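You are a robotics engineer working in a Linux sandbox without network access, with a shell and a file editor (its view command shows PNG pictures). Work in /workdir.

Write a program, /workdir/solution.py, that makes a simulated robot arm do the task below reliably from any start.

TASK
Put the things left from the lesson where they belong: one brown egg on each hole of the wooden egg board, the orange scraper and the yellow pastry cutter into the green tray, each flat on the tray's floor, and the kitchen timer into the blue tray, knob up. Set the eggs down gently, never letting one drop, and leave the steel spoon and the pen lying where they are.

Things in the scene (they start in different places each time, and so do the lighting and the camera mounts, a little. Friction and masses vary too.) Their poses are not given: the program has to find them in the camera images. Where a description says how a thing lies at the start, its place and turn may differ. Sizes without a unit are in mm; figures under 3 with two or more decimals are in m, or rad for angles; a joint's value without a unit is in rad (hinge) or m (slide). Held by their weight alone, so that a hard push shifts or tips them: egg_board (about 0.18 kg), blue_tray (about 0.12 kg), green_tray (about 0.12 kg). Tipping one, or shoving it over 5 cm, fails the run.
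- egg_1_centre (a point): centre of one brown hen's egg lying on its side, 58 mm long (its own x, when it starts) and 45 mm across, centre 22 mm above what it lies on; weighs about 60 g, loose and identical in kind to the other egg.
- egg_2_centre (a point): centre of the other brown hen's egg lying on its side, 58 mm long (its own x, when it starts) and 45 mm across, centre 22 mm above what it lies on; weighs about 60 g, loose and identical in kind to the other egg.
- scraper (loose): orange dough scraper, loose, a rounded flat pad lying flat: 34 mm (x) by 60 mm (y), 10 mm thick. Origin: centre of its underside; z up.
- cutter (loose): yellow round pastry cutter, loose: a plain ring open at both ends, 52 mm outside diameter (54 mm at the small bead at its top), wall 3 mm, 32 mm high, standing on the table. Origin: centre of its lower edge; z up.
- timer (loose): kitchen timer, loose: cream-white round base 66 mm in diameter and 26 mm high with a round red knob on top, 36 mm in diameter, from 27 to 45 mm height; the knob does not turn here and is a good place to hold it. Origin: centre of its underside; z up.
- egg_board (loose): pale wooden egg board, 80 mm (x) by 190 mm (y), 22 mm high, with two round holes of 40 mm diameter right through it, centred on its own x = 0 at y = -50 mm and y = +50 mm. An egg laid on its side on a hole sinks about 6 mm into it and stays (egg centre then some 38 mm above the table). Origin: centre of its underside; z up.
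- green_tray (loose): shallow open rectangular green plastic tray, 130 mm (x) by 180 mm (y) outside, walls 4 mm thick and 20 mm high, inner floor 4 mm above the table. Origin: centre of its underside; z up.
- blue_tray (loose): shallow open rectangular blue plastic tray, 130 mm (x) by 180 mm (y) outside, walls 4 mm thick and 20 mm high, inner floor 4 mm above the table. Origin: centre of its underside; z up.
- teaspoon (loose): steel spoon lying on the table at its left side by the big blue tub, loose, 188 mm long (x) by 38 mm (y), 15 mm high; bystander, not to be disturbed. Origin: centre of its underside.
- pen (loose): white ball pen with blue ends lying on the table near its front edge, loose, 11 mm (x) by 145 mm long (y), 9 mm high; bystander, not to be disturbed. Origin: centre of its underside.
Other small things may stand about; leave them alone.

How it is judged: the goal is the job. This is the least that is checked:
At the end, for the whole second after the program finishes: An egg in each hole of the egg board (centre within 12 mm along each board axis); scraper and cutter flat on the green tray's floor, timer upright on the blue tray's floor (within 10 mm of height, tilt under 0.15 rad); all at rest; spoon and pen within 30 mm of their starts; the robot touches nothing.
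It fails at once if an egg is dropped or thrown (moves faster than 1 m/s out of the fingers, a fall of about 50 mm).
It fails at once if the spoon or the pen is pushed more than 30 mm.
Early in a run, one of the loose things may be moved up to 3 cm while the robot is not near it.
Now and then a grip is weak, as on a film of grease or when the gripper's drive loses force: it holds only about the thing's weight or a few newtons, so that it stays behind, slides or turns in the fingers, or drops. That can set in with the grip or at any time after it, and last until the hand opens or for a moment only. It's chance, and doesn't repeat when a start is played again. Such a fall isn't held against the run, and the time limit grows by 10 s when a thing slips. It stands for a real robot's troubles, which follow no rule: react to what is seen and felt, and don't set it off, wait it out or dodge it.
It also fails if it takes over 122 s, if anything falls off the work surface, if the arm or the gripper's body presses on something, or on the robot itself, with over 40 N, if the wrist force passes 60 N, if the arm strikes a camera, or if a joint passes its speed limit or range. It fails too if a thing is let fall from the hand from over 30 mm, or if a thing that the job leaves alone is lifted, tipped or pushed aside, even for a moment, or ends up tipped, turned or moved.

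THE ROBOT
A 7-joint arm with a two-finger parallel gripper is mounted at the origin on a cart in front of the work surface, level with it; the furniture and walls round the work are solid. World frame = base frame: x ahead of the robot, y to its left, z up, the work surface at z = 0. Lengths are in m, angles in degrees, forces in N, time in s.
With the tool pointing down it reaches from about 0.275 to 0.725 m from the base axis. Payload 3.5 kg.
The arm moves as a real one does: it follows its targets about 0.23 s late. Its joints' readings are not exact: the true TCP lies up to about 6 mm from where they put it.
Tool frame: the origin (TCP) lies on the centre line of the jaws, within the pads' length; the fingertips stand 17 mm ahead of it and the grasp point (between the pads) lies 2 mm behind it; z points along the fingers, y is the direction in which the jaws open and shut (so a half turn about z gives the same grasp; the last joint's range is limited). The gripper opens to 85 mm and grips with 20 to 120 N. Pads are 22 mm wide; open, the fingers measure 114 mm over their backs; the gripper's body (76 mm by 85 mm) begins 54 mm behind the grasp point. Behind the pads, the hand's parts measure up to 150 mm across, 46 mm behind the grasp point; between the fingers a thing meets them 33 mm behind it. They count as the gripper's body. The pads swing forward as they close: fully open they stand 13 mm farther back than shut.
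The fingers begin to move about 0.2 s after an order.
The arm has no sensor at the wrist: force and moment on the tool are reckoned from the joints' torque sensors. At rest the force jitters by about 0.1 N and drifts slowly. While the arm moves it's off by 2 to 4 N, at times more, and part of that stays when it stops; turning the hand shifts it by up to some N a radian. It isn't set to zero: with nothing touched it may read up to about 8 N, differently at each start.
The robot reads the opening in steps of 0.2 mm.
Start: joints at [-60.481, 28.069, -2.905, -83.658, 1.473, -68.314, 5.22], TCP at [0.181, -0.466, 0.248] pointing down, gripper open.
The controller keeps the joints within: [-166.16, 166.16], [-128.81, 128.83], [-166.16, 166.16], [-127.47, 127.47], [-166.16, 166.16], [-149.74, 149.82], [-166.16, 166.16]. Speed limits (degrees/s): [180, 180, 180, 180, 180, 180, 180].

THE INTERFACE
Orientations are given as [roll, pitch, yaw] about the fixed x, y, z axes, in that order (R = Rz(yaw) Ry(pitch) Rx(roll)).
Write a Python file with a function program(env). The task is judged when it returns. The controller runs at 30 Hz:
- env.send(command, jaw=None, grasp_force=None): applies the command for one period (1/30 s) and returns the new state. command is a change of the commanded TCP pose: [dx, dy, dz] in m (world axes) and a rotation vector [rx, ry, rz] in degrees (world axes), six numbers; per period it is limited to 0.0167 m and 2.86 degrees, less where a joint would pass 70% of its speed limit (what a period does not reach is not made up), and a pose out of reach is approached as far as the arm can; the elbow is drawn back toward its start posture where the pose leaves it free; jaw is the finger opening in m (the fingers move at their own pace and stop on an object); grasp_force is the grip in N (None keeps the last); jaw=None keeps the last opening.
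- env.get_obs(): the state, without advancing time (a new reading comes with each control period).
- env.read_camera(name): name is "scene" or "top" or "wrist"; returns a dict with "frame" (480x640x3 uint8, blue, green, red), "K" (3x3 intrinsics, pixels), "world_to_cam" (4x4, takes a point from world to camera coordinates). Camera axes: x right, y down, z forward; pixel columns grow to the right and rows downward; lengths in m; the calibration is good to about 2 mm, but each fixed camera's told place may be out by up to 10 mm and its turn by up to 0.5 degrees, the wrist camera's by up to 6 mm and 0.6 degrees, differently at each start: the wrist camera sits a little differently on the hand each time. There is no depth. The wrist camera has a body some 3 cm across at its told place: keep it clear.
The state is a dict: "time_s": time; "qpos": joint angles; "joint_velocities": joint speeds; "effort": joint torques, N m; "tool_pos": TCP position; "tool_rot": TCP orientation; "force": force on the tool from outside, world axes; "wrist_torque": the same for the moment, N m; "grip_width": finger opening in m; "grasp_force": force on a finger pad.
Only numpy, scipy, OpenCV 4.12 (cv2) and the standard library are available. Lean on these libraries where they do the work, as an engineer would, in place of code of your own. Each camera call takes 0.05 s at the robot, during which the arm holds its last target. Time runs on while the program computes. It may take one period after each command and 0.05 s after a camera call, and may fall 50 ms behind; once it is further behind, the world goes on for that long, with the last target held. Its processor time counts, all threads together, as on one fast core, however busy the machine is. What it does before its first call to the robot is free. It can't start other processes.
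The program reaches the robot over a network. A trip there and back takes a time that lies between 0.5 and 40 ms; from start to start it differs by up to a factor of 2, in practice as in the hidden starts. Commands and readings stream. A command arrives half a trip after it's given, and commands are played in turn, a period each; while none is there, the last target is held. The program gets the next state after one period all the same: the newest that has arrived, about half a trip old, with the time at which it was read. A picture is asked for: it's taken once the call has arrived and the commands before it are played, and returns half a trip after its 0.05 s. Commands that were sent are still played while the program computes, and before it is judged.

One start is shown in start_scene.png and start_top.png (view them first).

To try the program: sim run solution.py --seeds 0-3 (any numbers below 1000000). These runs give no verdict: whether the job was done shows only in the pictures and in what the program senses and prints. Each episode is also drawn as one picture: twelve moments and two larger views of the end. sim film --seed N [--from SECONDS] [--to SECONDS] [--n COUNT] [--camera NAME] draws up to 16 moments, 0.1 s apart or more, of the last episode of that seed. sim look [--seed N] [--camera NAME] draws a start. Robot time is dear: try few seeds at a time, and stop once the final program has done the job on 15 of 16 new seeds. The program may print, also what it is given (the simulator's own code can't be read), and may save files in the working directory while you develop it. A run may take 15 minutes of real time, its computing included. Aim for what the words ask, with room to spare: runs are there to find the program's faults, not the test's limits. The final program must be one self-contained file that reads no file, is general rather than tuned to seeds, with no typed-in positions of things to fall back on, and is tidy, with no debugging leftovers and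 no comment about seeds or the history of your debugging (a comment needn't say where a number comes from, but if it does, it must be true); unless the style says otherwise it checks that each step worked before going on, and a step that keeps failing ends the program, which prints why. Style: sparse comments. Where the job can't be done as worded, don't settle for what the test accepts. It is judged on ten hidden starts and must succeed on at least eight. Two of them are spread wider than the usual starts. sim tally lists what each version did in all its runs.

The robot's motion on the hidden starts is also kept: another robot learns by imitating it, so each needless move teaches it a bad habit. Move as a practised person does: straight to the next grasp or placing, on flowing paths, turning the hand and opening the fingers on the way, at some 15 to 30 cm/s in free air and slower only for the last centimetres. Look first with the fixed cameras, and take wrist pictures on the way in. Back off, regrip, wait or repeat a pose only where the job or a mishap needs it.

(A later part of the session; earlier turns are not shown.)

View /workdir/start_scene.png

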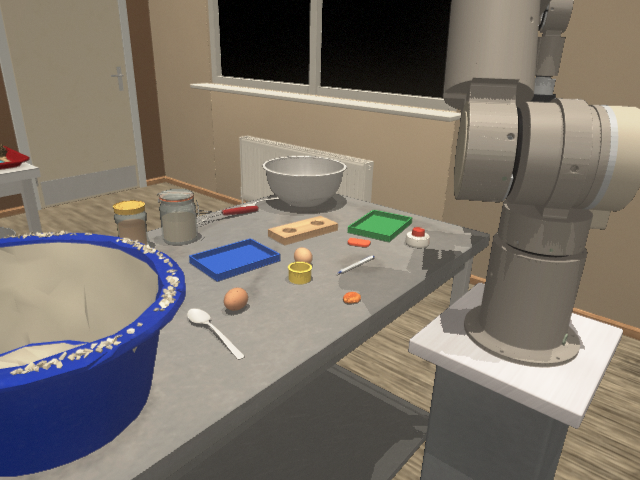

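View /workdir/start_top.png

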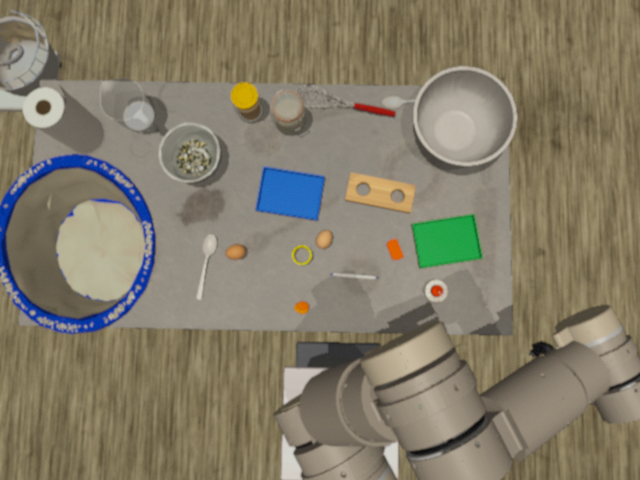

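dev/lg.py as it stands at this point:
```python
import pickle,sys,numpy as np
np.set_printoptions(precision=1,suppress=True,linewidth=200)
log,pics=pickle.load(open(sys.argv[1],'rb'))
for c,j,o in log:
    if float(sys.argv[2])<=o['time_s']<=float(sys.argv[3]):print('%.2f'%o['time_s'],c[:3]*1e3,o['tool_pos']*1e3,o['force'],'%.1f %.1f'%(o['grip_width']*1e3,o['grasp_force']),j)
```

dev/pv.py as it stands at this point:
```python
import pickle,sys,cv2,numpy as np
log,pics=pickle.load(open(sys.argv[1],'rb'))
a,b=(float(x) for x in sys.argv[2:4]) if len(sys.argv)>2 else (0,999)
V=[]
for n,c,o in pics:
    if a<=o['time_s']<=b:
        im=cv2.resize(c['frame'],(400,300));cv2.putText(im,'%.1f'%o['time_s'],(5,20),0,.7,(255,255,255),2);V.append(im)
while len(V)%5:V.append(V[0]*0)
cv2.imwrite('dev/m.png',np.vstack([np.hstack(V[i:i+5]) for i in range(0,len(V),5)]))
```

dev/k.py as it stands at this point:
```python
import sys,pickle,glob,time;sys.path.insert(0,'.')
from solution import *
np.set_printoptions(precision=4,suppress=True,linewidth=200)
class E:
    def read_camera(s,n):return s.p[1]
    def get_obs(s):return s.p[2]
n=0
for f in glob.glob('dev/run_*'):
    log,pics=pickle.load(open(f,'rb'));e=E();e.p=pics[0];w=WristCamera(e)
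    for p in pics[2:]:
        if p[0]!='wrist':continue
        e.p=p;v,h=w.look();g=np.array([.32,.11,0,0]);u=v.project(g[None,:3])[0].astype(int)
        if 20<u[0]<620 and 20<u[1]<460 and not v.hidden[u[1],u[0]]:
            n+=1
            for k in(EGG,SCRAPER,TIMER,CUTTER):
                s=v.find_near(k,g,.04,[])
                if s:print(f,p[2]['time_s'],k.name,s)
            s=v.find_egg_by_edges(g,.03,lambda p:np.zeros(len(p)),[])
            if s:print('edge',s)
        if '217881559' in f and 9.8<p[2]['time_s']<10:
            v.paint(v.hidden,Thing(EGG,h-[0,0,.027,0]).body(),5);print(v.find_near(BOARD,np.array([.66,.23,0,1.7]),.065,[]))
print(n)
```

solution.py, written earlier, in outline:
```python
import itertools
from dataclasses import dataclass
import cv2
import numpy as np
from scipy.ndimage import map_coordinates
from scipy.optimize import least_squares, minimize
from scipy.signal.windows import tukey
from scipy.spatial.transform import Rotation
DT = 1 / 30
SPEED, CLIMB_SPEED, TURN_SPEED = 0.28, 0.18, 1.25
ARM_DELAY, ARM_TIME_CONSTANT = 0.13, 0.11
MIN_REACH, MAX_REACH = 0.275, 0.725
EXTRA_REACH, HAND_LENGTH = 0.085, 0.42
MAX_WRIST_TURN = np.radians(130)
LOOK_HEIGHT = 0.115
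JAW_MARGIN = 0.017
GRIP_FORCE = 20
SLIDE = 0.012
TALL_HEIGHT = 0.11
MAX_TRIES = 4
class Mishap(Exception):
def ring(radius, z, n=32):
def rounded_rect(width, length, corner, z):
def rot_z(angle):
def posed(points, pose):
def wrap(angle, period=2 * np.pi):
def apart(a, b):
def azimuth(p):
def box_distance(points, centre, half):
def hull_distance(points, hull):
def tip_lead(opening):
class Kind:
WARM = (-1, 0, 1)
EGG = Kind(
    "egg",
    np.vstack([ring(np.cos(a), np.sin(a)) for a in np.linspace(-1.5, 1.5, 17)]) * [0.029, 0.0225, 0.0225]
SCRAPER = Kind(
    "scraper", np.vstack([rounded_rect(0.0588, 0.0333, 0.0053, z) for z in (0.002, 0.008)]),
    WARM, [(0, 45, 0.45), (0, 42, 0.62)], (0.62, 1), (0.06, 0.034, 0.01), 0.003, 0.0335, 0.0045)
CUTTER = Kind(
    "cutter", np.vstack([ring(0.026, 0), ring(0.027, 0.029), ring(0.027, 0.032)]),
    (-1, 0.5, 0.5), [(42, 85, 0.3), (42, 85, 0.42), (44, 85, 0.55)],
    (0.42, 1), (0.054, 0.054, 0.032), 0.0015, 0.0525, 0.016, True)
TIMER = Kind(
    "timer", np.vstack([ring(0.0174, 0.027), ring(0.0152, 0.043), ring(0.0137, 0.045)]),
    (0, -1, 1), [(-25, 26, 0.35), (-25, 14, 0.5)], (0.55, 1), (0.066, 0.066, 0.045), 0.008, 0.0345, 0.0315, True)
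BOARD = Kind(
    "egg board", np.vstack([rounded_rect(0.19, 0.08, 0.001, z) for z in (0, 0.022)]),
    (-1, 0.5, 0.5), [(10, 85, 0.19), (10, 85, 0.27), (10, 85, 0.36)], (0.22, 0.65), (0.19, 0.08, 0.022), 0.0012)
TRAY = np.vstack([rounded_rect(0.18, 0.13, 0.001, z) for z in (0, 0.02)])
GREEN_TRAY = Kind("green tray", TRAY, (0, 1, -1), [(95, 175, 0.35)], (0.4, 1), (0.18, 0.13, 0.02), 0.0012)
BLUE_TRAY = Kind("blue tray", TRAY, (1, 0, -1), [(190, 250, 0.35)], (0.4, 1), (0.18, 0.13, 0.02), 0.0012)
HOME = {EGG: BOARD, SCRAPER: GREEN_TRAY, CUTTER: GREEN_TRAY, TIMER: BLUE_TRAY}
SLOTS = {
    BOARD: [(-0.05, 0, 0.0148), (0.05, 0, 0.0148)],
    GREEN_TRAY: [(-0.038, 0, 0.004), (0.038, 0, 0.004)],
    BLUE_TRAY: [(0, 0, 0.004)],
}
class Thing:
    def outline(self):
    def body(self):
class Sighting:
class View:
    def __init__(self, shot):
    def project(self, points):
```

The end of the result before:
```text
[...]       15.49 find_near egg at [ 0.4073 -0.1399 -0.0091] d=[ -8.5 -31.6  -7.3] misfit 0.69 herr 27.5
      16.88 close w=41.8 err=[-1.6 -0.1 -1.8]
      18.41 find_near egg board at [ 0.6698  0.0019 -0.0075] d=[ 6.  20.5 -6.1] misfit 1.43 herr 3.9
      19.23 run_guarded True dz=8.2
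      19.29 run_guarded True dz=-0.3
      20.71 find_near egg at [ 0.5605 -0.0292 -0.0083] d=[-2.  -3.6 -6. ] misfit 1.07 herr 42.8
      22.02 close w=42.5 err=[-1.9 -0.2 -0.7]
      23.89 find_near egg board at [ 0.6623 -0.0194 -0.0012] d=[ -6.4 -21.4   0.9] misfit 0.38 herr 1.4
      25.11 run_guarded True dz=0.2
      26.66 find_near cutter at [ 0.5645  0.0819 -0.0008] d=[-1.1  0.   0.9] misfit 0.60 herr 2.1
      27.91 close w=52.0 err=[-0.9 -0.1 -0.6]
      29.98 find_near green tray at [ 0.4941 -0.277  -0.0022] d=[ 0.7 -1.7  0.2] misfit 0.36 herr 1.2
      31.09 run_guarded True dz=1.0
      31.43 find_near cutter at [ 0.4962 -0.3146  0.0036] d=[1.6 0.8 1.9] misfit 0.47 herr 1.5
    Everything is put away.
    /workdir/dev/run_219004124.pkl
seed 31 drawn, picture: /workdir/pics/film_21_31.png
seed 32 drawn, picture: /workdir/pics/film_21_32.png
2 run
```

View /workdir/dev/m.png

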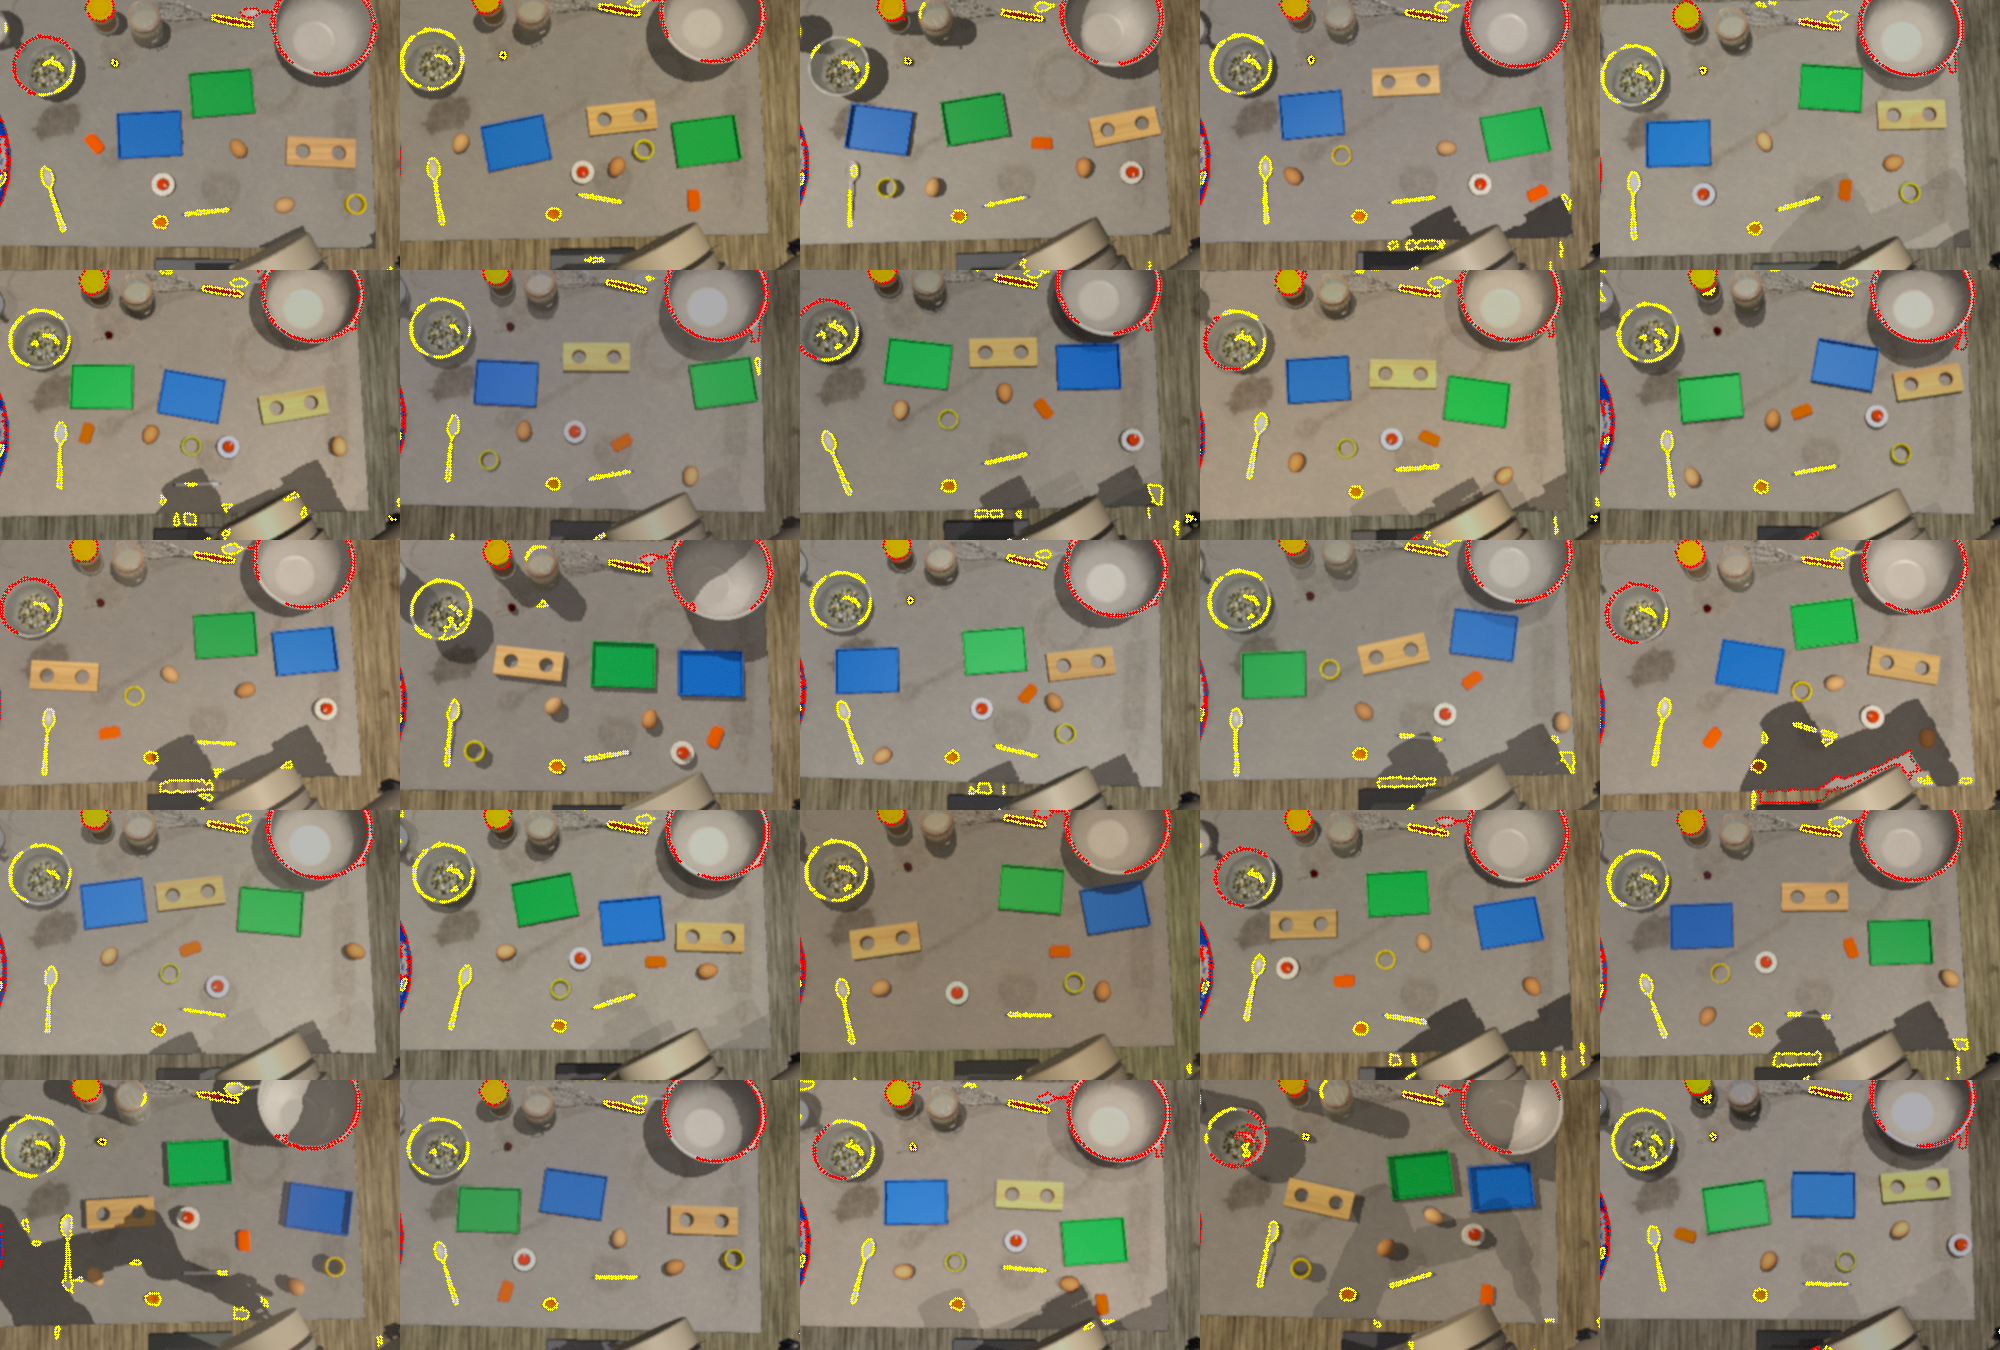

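```bash
cd /workdir; python3 dev/lg.py dev/run_219011521.pkl 13.5 14.3; echo; python3 dev/lg.py dev/run_219004124.pkl 19.1 19.7;  python3 dev/pv.py dev/run_219004124.pkl 15 26; cp dev/m.png dev/m2.png; python3 dev/pv.py dev/run_219011521.pkl 5 15; python3 -c "
import cv2,numpy as np
cv2.imwrite('dev/m2.png',np.vstack([cv2.imread('dev/m2.png'),cv2.imread('dev/m.png')]))"
cat > dev/k.py <<'E'
import sys,pickle,glob,time;sys.path.insert(0,'.')
from solution import *
np.set_printoptions(precision=4,suppress=True,linewidth=200)
log,pics=pickle.load(open('dev/run_219004124.pkl','rb'))
class E:
    def read_camera(s,n):return s.p[1]
    def get_obs(s):return s.p[2]
e=E();e.p=pics[0];w=WristCamera(e);V=[]
e.p=[p for p in pics if 18.3<p[2]['time_s']<18.7][0];v,h=w.look();v.paint(v.hidden,Thing(EGG,h-[0,0,.027,0]).body(),5);g=View(pics[1][1]).find_all(BOARD)[0].pose;s=v.find_near(BOARD,g,.065,[]);print(g,s)
for c in BOARD.colours:
    f=e.p[1]['frame'].copy();f[v.hidden>0,0]=120
    for px,_ in v.blobs(BOARD,c,0,(.25,2.5)):
        for p in px:cv2.circle(f,(int(p[0]),int(p[1])),2,(0,255,0),-1)
    if s:cv2.polylines(f,[v.silhouette(posed(BOARD.shape,s.pose)).astype('i4')],1,(0,0,255))
    V.append(f)
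cv2.imwrite('dev/m.png',np.hstack(V))
E
python3 dev/k.py
```

View /workdir/dev/m2.png

View /workdir/dev/m.png

```text
13.53 [ 0.   0.  -1.1] [648.5 275.7  65.7] [-6.6 -1.1  1.6] 42.2 20.4 0
13.56 [ 0.   0.  -1.1] [648.2 275.5  61.6] [-7.1 -1.9  0.7] 42.2 20.4 0
13.59 [ 0.   0.  -1.1] [647.9 275.1  58.1] [-7.1 -1.8  0.3] 42.2 20.4 0
13.62 [ 0.   0.  -0.9] [647.9 274.7  55.3] [-7.1 -2.   1. ] 42.2 20.4 0
13.66 [ 0.   0.  -0.7] [648.1 274.4  53.2] [-7.3 -2.   0.6] 42.2 20.4 0
13.69 [ 0.   0.  -0.5] [648.5 274.2  51.6] [-7.7 -1.4  2.4] 42.2 20.6 0
13.72 [ 0.   0.  -0.3] [649.3 274.1  50.5] [-6.3 -0.7  4.9] 42.2 20.7 0
13.76 [ 0.   0.  -0.2] [650.  274.   49.9] [-7.  -0.4  5.9] 42.2 20.7 0
13.79 [ 0.   0.  -0.2] [650.7 274.   49.2] [-6.1 -0.3  7.7] 42.2 20.7 0
13.82 [ 0.   0.  -0.2] [651.  273.9  48.3] [-6.3 -0.4  8.2] 42.2 20.7 0
13.86 [0.  0.  5.9] [651.  273.7  47.4] [-6.1 -0.5  7.4] 42.2 20.7 0
13.89 [0. 0. 0.] [650.9 273.6  46.3] [-6.2 -0.6  6.1] 42.2 20.6 0
13.93 [0.  0.  0.5] [651.  273.5  45.8] [-7.7 -0.8 14.3] 42.2 21.0 0
13.96 [0. 0. 0.] [651.  273.5  45.7] [-8.4 -0.7 11.9] 42.2 20.9 0.055499999999999994
13.99 [0. 0. 0.] [651.1 273.5  45.7] [-8.4 -0.3 13.2] 42.2 21.0 0.055499999999999994
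14.03 [0. 0. 0.] [651.1 273.5  45.7] [-8.4 -0.3 12.6] 42.2 20.9 0.055499999999999994
14.06 [0. 0. 0.] [651.  273.5  45.7] [-7.9  0.3 12.1] 42.2 20.9 0.055499999999999994
14.09 [0. 0. 0.] [651.  273.5  45.7] [-6.2  0.8 10.9] 42.2 20.8 0.055499999999999994
14.12 [0. 0. 0.] [650.9 273.4  45.8] [-5.6  0.8  8.8] 42.2 20.7 0.055499999999999994
14.16 [0. 0. 0.] [650.6 273.3  45.9] [-5.9  0.4  7.7] 42.2 20.6 0.055499999999999994
14.19 [0. 0. 0.] [650.1 273.   45.8] [-7.7  0.   1.9] 44.7 0.0 0.055499999999999994
14.22 [0. 0. 0.] [649.4 272.7  45.3] [-7.7  0.2  1.1] 49.3 0.0 0.055499999999999994
14.26 [0. 0. 0.] [649.  272.5  44.9] [-7.4  0.1  0.7] 54.1 0.0 0.055499999999999994

19.12 [ 0.   0.  -0.7] [658.3 -48.4  49.2] [3.7 2.2 2.3] 41.8 20.4 0
19.16 [ 0.   0.  -0.5] [658.5 -48.1  47.8] [3.6 2.1 2.4] 41.8 20.4 0
19.19 [ 0.   0.  -0.3] [658.7 -48.1  46.9] [-0.9  2.  23.9] 41.8 21.6 0
19.23 [0. 0. 6.] [659.3 -48.2  47. ] [ 0.1  3.3 16.9] 41.8 21.2 0
19.26 [0. 0. 0.] [659.8 -48.4  46.8] [-2.5  4.1 32.5] 41.8 22.3 0
19.29 [0.  0.  0.5] [660.  -48.6  46.7] [-4.6  4.3 35.3] 41.8 22.4 0
19.32 [0. 0. 0.] [660.5 -48.7  46.7] [-3.8  4.5 36.9] 41.8 22.5 0.055499999999999994
19.36 [0. 0. 0.] [660.5 -48.8  46.7] [-4.   4.4 34.8] 41.8 22.3 0.055499999999999994
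19.39 [0. 0. 0.] [660.6 -48.7  46.7] [-3.4  4.4 33.2] 41.8 22.2 0.055499999999999994
19.43 [0. 0. 0.] [660.6 -48.7  46.7] [-3.8  4.3 33.5] 41.8 22.3 0.055499999999999994
19.46 [0. 0. 0.] [660.6 -48.7  46.8] [-3.5  4.3 31.8] 41.8 22.2 0.055499999999999994
19.49 [0. 0. 0.] [660.6 -48.7  46.8] [-2.6  4.2 30.7] 41.8 22.1 0.055499999999999994
19.52 [0. 0. 0.] [660.6 -48.6  46.8] [-1.7  3.9 28.1] 41.8 21.9 0.055499999999999994
19.56 [0. 0. 0.] [660.6 -48.2  46.1] [4.8 3.4 4.4] 45.3 0.0 0.055499999999999994
19.59 [0. 0. 0.] [659.4 -48.   44.6] [3.2 2.6 2.4] 50.1 0.0 0.055499999999999994
19.62 [0. 0. 0.] [659.  -47.7  44.1] [2.9 2.7 2.2] 54.4 0.0 0.055499999999999994
[ 0.6614  0.0008 -0.      1.4324] Sighting(pose=array([ 0.67  ,  0.0034, -0.0076,  1.42  ]), misfit=np.float64(0.9503167895781307), place_error=np.float64(0.00047461806601844906), height_error=np.float64(0.002596310268540277))
```

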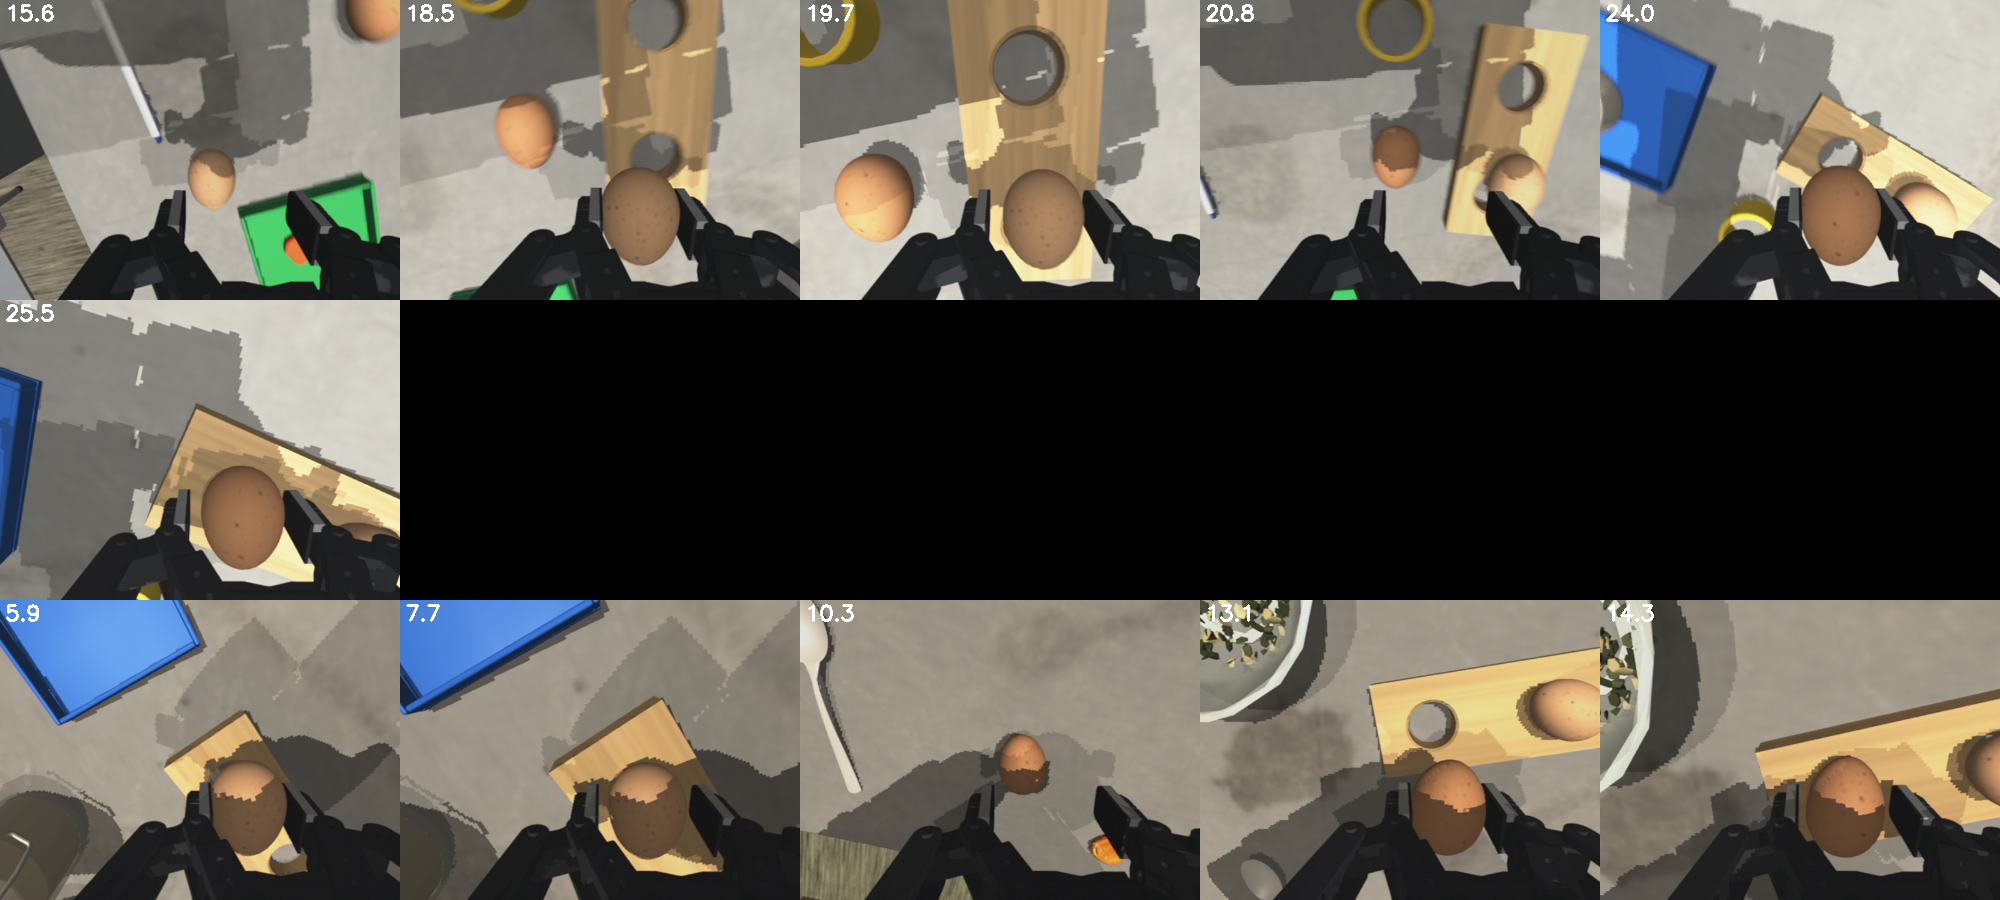

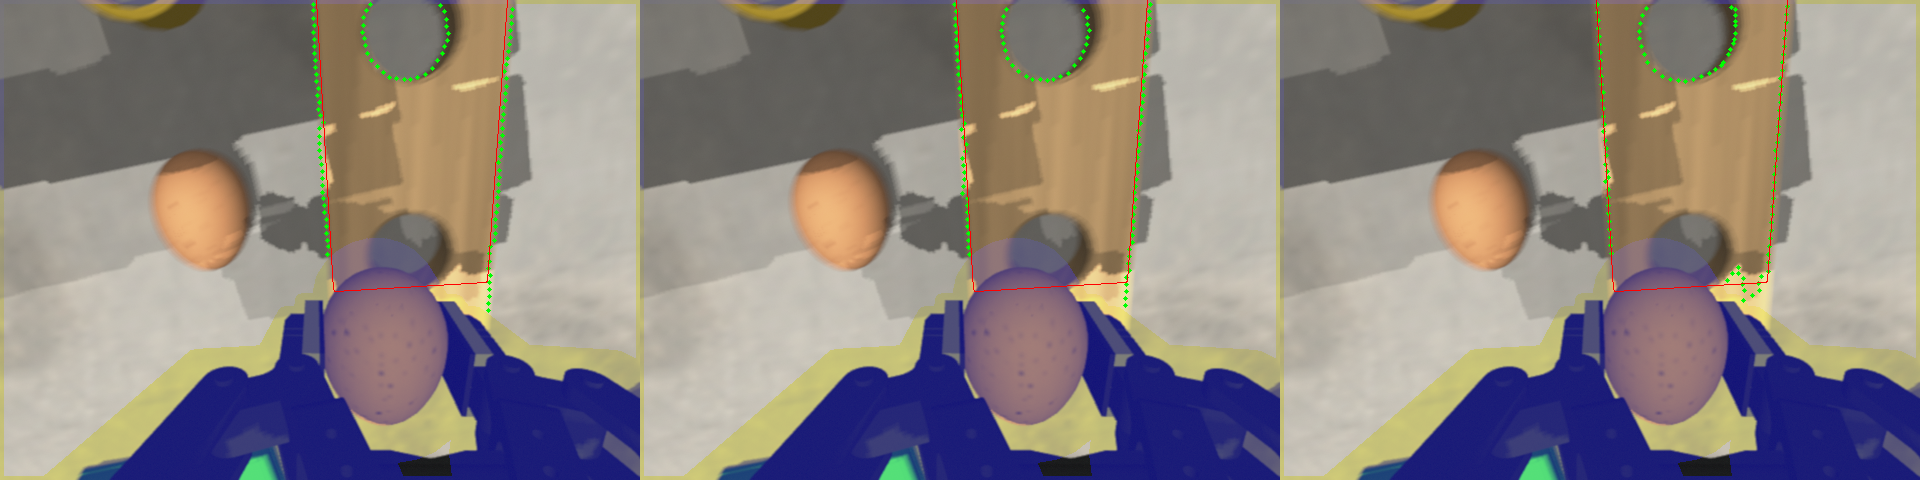

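```bash
cd /workdir; cat > dev/k2.py <<'E'
import pickle,sys,numpy as np,cv2
np.set_printoptions(precision=1,suppress=True,linewidth=200)
V=[]
for f in('dev/run_219011521.pkl','dev/run_219004124.pkl'):
    log,pics=pickle.load(open(f,'rb'));t=np.array([o['time_s'] for _,_,o in log]);P=np.array([o['tool_pos'] for _,_,o in log]);C=np.cumsum([c[:3] for c,_,_ in log],0)+[.18085,-.4661,.2483]
    F=np.array([o['force'][2] for _,_,o in log]);y=C[0].copy();Y=[]
    for i in range(len(t)):
        s=np.array([np.interp(t[i]-.13,t,C[:,j]) for j in range(3)]);y=y+(s-y)*(1-np.exp(-(t[i]-t[max(i-1,0)])/.11));Y.append(y)
    E=(P-Y)*1e3;im=np.full((400,1900,3),255,'u1')
    for k in range(-4,5):cv2.line(im,(0,200+40*k),(1900,200+40*k),(200,200,200) if k else (0,0,0))
    for a,c in((E[:,2]*40,(255,0,0)),(P[:,2]*1e3-200,(0,150,0)),((F-np.median(F))*5,(0,0,255))):cv2.polylines(im,[np.c_[t*55,200-a].astype('i4')],0,c,1,16)
    V.append(im)
    for i in np.flatnonzero((t>13.55)&(t<14.7) if '1521' in f else (t>19.1)&(t<20))[::2]:print('%.2f'%t[i],C[i]*1e3,Y[i]*1e3,P[i]*1e3,F[i].round(1),log[i][2]['joint_velocities'])
cv2.imwrite('dev/m.png',np.vstack(V))
E
python3 dev/k2.py
```

View /workdir/dev/m.png

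```bash
cd /workdir; sim film --seed 31 --from 13.5 --to 14.8 --n 8 --camera wrist
```

```text
13.56 [649.6 273.7  45.5] [649.4 273.8  58.2] [648.2 275.5  61.6] 0.7 [-0.   8.1 -1.6 -3.3 -0.6  9.3  0.5]
13.62 [649.6 273.7  43.5] [649.5 273.7  53.6] [647.9 274.7  55.3] 1.0 [-0.1  5.4 -1.6 -2.  -0.6  7.   0.3]
13.69 [649.6 273.7  42.3] [649.5 273.7  50.1] [648.5 274.2  51.6] 2.4 [ 0.1  3.4 -1.3 -0.4 -1.   6.1  0.2]
13.76 [649.6 273.7  41.8] [649.5 273.7  47.2] [650.  274.   49.9] 5.9 [ 0.1  2.  -1.4  0.3 -0.5  4.6  0.1]
13.82 [649.6 273.7  41.4] [649.6 273.7  45.1] [651.  273.9  48.3] 8.2 [-0.2  2.1 -0.9 -0.8  0.1  3.1 -0.4]
13.89 [649.6 273.7  47.3] [649.6 273.7  43.6] [650.9 273.6  46.3] 6.1 [ 0.   2.  -0.5 -0.9  0.   2.1  0.1]
13.96 [649.6 273.7  47.8] [649.6 273.7  42.8] [651.  273.5  45.7] 11.9 [ 0.3  0.1 -0.4  0.3  0.1 -0.   0.2]
14.03 [649.6 273.7  47.8] [649.6 273.7  44.9] [651.1 273.5  45.7] 12.6 [-0.1 -0.1  0.1 -0.   0.2  0.   0.1]
14.09 [649.6 273.7  47.8] [649.6 273.7  46.2] [651.  273.5  45.7] 10.9 [ 0.1 -0.1  0.2 -0.1  0.  -0.6  0. ]
14.16 [649.6 273.7  47.8] [649.6 273.7  47. ] [650.6 273.3  45.9] 7.7 [ 0.  -0.4 -0.  -0.2  0.2 -1.3 -0. ]
14.22 [649.6 273.7  47.8] [649.6 273.7  47.4] [649.4 272.7  45.3] 1.1 [-0.2  1.2  0.2  0.  -0.1 -1.5  0. ]
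14.38 [649.6 273.7  48. ] [649.6 273.7  47.7] [649.  272.4  45.9] 1.2 [-0.2 -0.3 -0.4 -0.2  0.5 -0.5 -0.1]
14.45 [649.6 273.7  49.9] [649.6 273.7  47.8] [649.  272.2  46.3] 0.8 [ 0.  -0.3 -0.2  0.5  0.4 -0.2 -0.3]
14.52 [649.6 273.7  55.2] [649.6 273.7  47.9] [649.3 272.5  46.9] 0.6 [ 0.1 -0.3  0.1  0.8  0.3 -0.4 -0.2]
14.58 [649.6 273.7  64. ] [649.6 273.7  48.6] [649.4 272.7  47.5] 0.2 [ 0.1 -0.6  0.1  0.4  0.5 -1.5 -0.3]
14.65 [649.2 273.2  75. ] [649.6 273.7  51.2] [649.  272.8  48.8] -0.5 [ 0.3 -2.2  0.1  0.9  0.7 -4.2 -0.4]
19.12 [659.2 -47.8  40.4] [658.9 -49.   48.1] [658.3 -48.4  49.2] 2.3 [ 1.   3.8 -0.1 -0.1 -0.6  4.1  1.8]
19.19 [659.2 -47.8  39.7] [659.  -48.5  45.5] [658.7 -48.1  46.9] 23.9 [ 0.8  1.4 -1.6  1.9  0.4 -0.2  0.8]
19.26 [659.2 -47.8  45.7] [659.1 -48.2  43.3] [659.8 -48.4  46.8] 32.5 [ 0.6  1.3 -1.   0.6 -0.6  0.5  0.6]
19.32 [659.2 -47.8  46.2] [659.1 -48.   41.9] [660.5 -48.7  46.7] 36.9 [ 0.3  0.5 -0.7  0.7  0.   0.2  0.2]
19.39 [659.2 -47.8  46.2] [659.2 -47.9  43.6] [660.6 -48.7  46.7] 33.2 [ 0.3  0.2 -0.3  0.5 -0.1 -0.1 -0. ]
19.46 [659.2 -47.8  46.2] [659.2 -47.9  44.8] [660.6 -48.7  46.8] 31.8 [ 0.1  0.1 -0.   0.3  0.1 -0.5  0. ]
19.52 [659.2 -47.8  46.2] [659.2 -47.8  45.5] [660.6 -48.6  46.8] 28.1 [ 0.1 -0.   0.   0.1  0.1 -0.4 -0. ]
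19.59 [659.2 -47.8  46.2] [659.2 -47.8  45.8] [659.4 -48.   44.6] 2.4 [ 0.1  2.1  0.4 -2.3  0.8 -1.2  0.1]
19.74 [659.2 -47.8  46.4] [659.2 -47.8  46.1] [660.1 -48.1  45.7] 3.4 [ 0.3  1.6 -0.2 -1.6  1.5 -1.2  0. ]
19.81 [659.2 -47.8  48.3] [659.2 -47.8  46.2] [658.8 -47.6  44.6] 2.1 [ 0.2 -0.6 -0.3  0.5  0.6 -0.6  0. ]
19.88 [659.2 -47.8  53.7] [659.2 -47.8  46.3] [659.6 -47.8  45.8] 4.0 [ 0.2 -0.7 -0.5  0.3 -0.1 -0.1 -0.1]
19.94 [659.2 -47.8  62.7] [659.2 -47.8  47. ] [658.8 -47.9  45.7] 2.7 [-0.2 -0.3  0.  -0.6  0.9 -2.1 -0.3]
```

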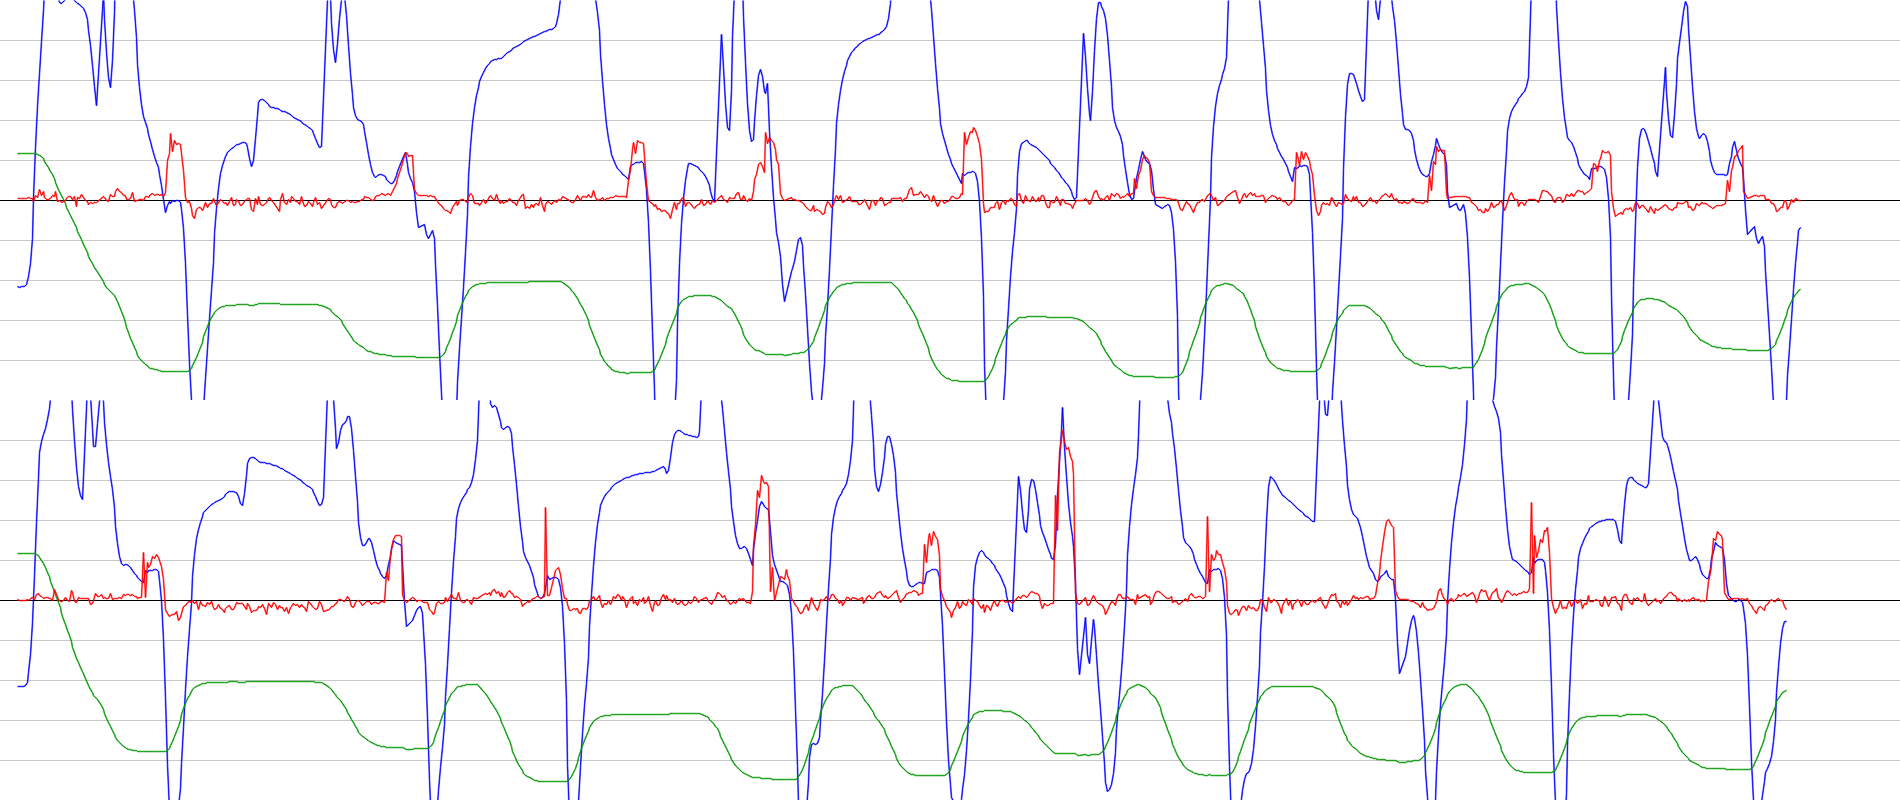

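```text
picture: /workdir/pics/part_0_31.png
```

View /workdir/pics/part_0_31.png

```bash
cd /workdir; cat > dev/k.py <<'E'
import sys,pickle,glob,time;sys.path.insert(0,'.')
from solution import *
np.set_printoptions(precision=4,suppress=True,linewidth=200)
log,pics=pickle.load(open('dev/run_219011521.pkl','rb'))
for c,j,o in log:
    if 13.55<o['time_s']<14.3:print('%.2f'%o['time_s'],o['force'].round(1),o['wrist_torque'].round(2),o['tool_rot'].round(1),o['effort'].round(1))
class E:
    def read_camera(s,n):return s.p[1]
    def get_obs(s):return s.p[2]
e=E();e.p=pics[0];w=WristCamera(e);V=[]
for t,px in((13.1,[(0,118),(45,100),(72,60),(78,10)]),(14.3,[(0,178),(35,130),(48,70),(48,10)])):
    e.p=min(pics,key=lambda p:abs(p[2]['time_s']-t));v,h=w.look();print(h)
    for z in(.06,.08,.1):print(z,v.on_plane(np.array(px)*1.6,z)[:,:2].ravel())
E
python3 dev/k.py; cp pics/part_0_31.png dev/w.png; sim film --seed 31 --from 13.6 --to 14.2 --n 2 --camera scene
```

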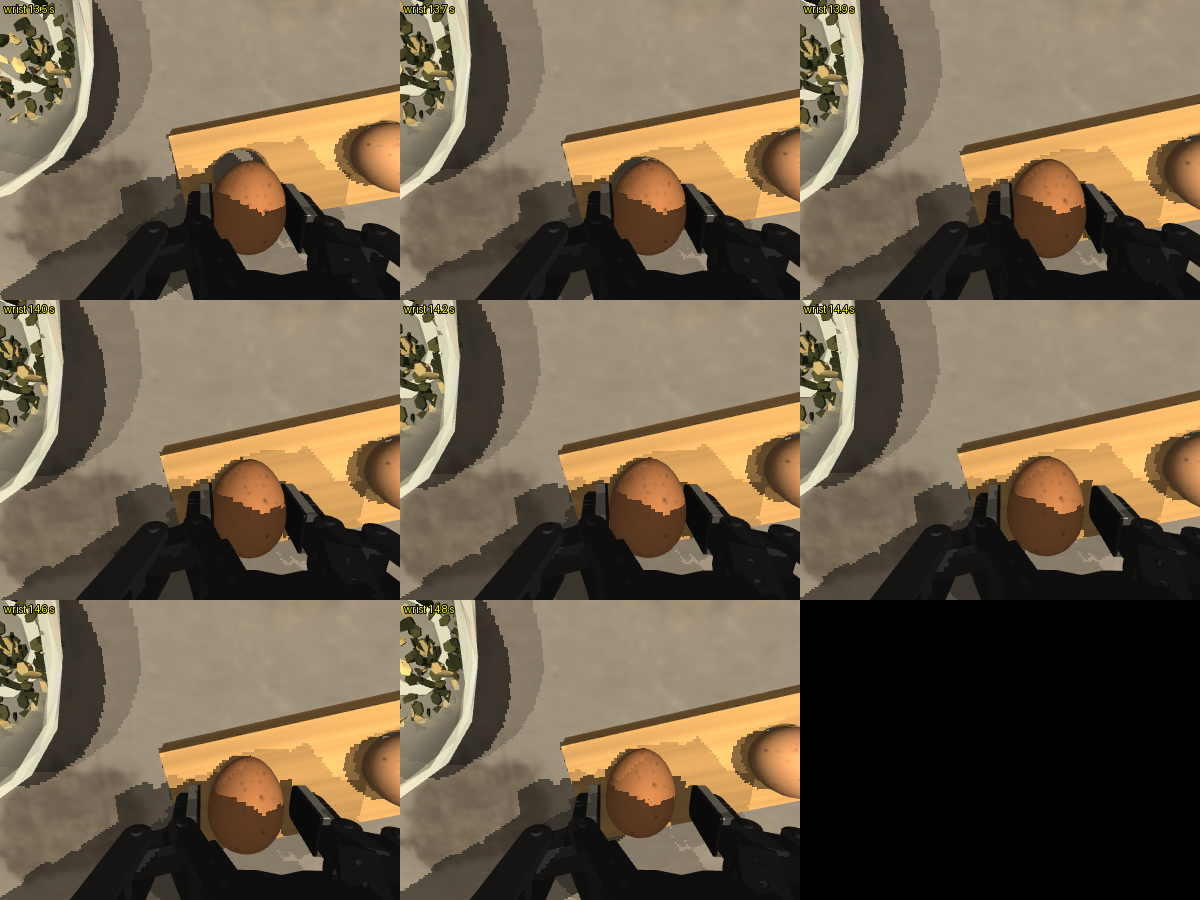

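```text
13.56 [-7.1 -1.9  0.7] [-0.01  0.51  0.36] [-179.9    0.1   -1.3] [  -5.9 -102.6  -13.1   20.6   -4.8    2.6    0.6]
13.59 [-7.1 -1.8  0.3] [-0.02  0.49  0.34] [-179.9    0.2   -1.3] [  -6.  -104.5  -12.6   21.7   -4.9    2.6    0.6]
13.62 [-7.1 -2.   1. ] [0.01 0.54 0.34] [-180.     0.2   -1.3] [  -6.  -103.9  -12.2   21.9   -4.9    2.8    0.6]
13.66 [-7.3 -2.   0.6] [-0.03  0.51  0.35] [-180.     0.2   -1.3] [  -5.9 -102.3  -12.    21.7   -4.9    2.9    0.6]
13.69 [-7.7 -1.4  2.4] [0.01 0.43 0.32] [-180.     0.1   -1.3] [ -6.2 -99.8 -12.1  21.   -5.    2.9   0.6]
13.72 [-6.3 -0.7  4.9] [-0.    0.26  0.26] [-180.     0.    -1.4] [ -6.3 -96.9 -12.2  19.4  -4.6   2.5   0.5]
13.76 [-7.  -0.4  5.9] [0.05 0.33 0.25] [-180.    -0.1   -1.4] [ -6.3 -92.7 -12.1  17.8  -4.5   2.4   0.5]
13.79 [-6.1 -0.3  7.7] [0.05 0.21 0.25] [-179.9   -0.2   -1.4] [ -6.  -89.  -11.8  16.5  -4.4   2.4   0.5]
13.82 [-6.3 -0.4  8.2] [0.03 0.27 0.25] [-179.9   -0.2   -1.4] [ -5.7 -88.  -11.6  16.1  -4.3   2.4   0.5]
13.86 [-6.1 -0.5  7.4] [0.01 0.29 0.23] [-179.9   -0.2   -1.4] [ -5.2 -88.8 -11.6  16.5  -4.2   2.4   0.5]
13.89 [-6.2 -0.6  6.1] [0.03 0.25 0.25] [-179.9   -0.2   -1.4] [ -4.7 -90.9 -11.7  17.4  -4.    2.5   0.5]
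13.93 [-7.7 -0.8 14.3] [-0.    0.5   0.27] [-180.    -0.2   -1.4] [ -4.3 -92.9 -11.9  17.7  -3.9   2.6   0.5]
13.96 [-8.4 -0.7 11.9] [0.01 0.62 0.23] [-180.    -0.2   -1.4] [ -4.1 -95.4 -11.4  17.9  -3.6   2.4   0.5]
13.99 [-8.4 -0.3 13.2] [0.08 0.62 0.26] [-180.    -0.2   -1.4] [  -4.  -100.2  -11.5   19.2   -3.2    1.5    0.4]
14.03 [-8.4 -0.3 12.6] [0.12 0.61 0.24] [-180.    -0.2   -1.4] [  -3.8 -106.9  -11.9   20.4   -2.9    0.2    0.4]
14.06 [-7.9  0.3 12.1] [0.2  0.5  0.25] [-180.    -0.2   -1.4] [  -3.6 -111.7  -12.2   21.4   -2.6   -0.3    0.3]
14.09 [-6.2  0.8 10.9] [0.34 0.18 0.25] [-180.    -0.2   -1.4] [  -3.4 -111.6  -12.4   22.3   -2.2   -0.4    0.3]
14.12 [-5.6  0.8  8.8] [0.33 0.09 0.25] [-180.    -0.2   -1.4] [  -3.  -111.1  -12.6   23.    -1.9   -0.7    0.3]
14.16 [-5.9  0.4  7.7] [0.28 0.15 0.27] [180.   -0.1  -1.4] [  -2.7 -110.9  -12.9   23.6   -1.6   -0.5    0.2]
14.19 [-7.7  0.   1.9] [0.06 0.46 0.21] [180.   -0.1  -1.4] [  -2.9 -111.3  -13.6   24.    -1.5   -0.2    0.1]
14.22 [-7.7  0.2  1.1] [0.05 0.47 0.18] [179.9   0.   -1.4] [  -2.5 -115.3  -14.3   24.8   -0.9    0.3   -0.1]
14.26 [-7.4  0.1  0.7] [0.05 0.44 0.16] [179.9   0.1  -1.4] [  -1.7 -118.2  -14.6   25.8   -0.5    0.3   -0.1]
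[0.6207 0.2729 0.1029 0.0217]
0.06 [0.6607 0.4337 0.6734 0.4018 0.6984 0.3811 0.7263 0.3741]
0.08 [0.6651 0.4179 0.6762 0.3899 0.6983 0.3717 0.7228 0.3655]
0.1 [0.6694 0.4022 0.6791 0.378  0.6981 0.3622 0.7193 0.3569]
[ 0.6489  0.2725  0.0452 -0.0249]
0.06 [0.6787 0.3925 0.7013 0.3711 0.7263 0.3602 0.7481 0.3557]
0.08 [0.6875 0.3753 0.706  0.3578 0.7264 0.3489 0.7441 0.3452]
0.1 [0.6964 0.358  0.7107 0.3444 0.7264 0.3376 0.7402 0.3348]
picture: /workdir/pics/part_1_31.png
```

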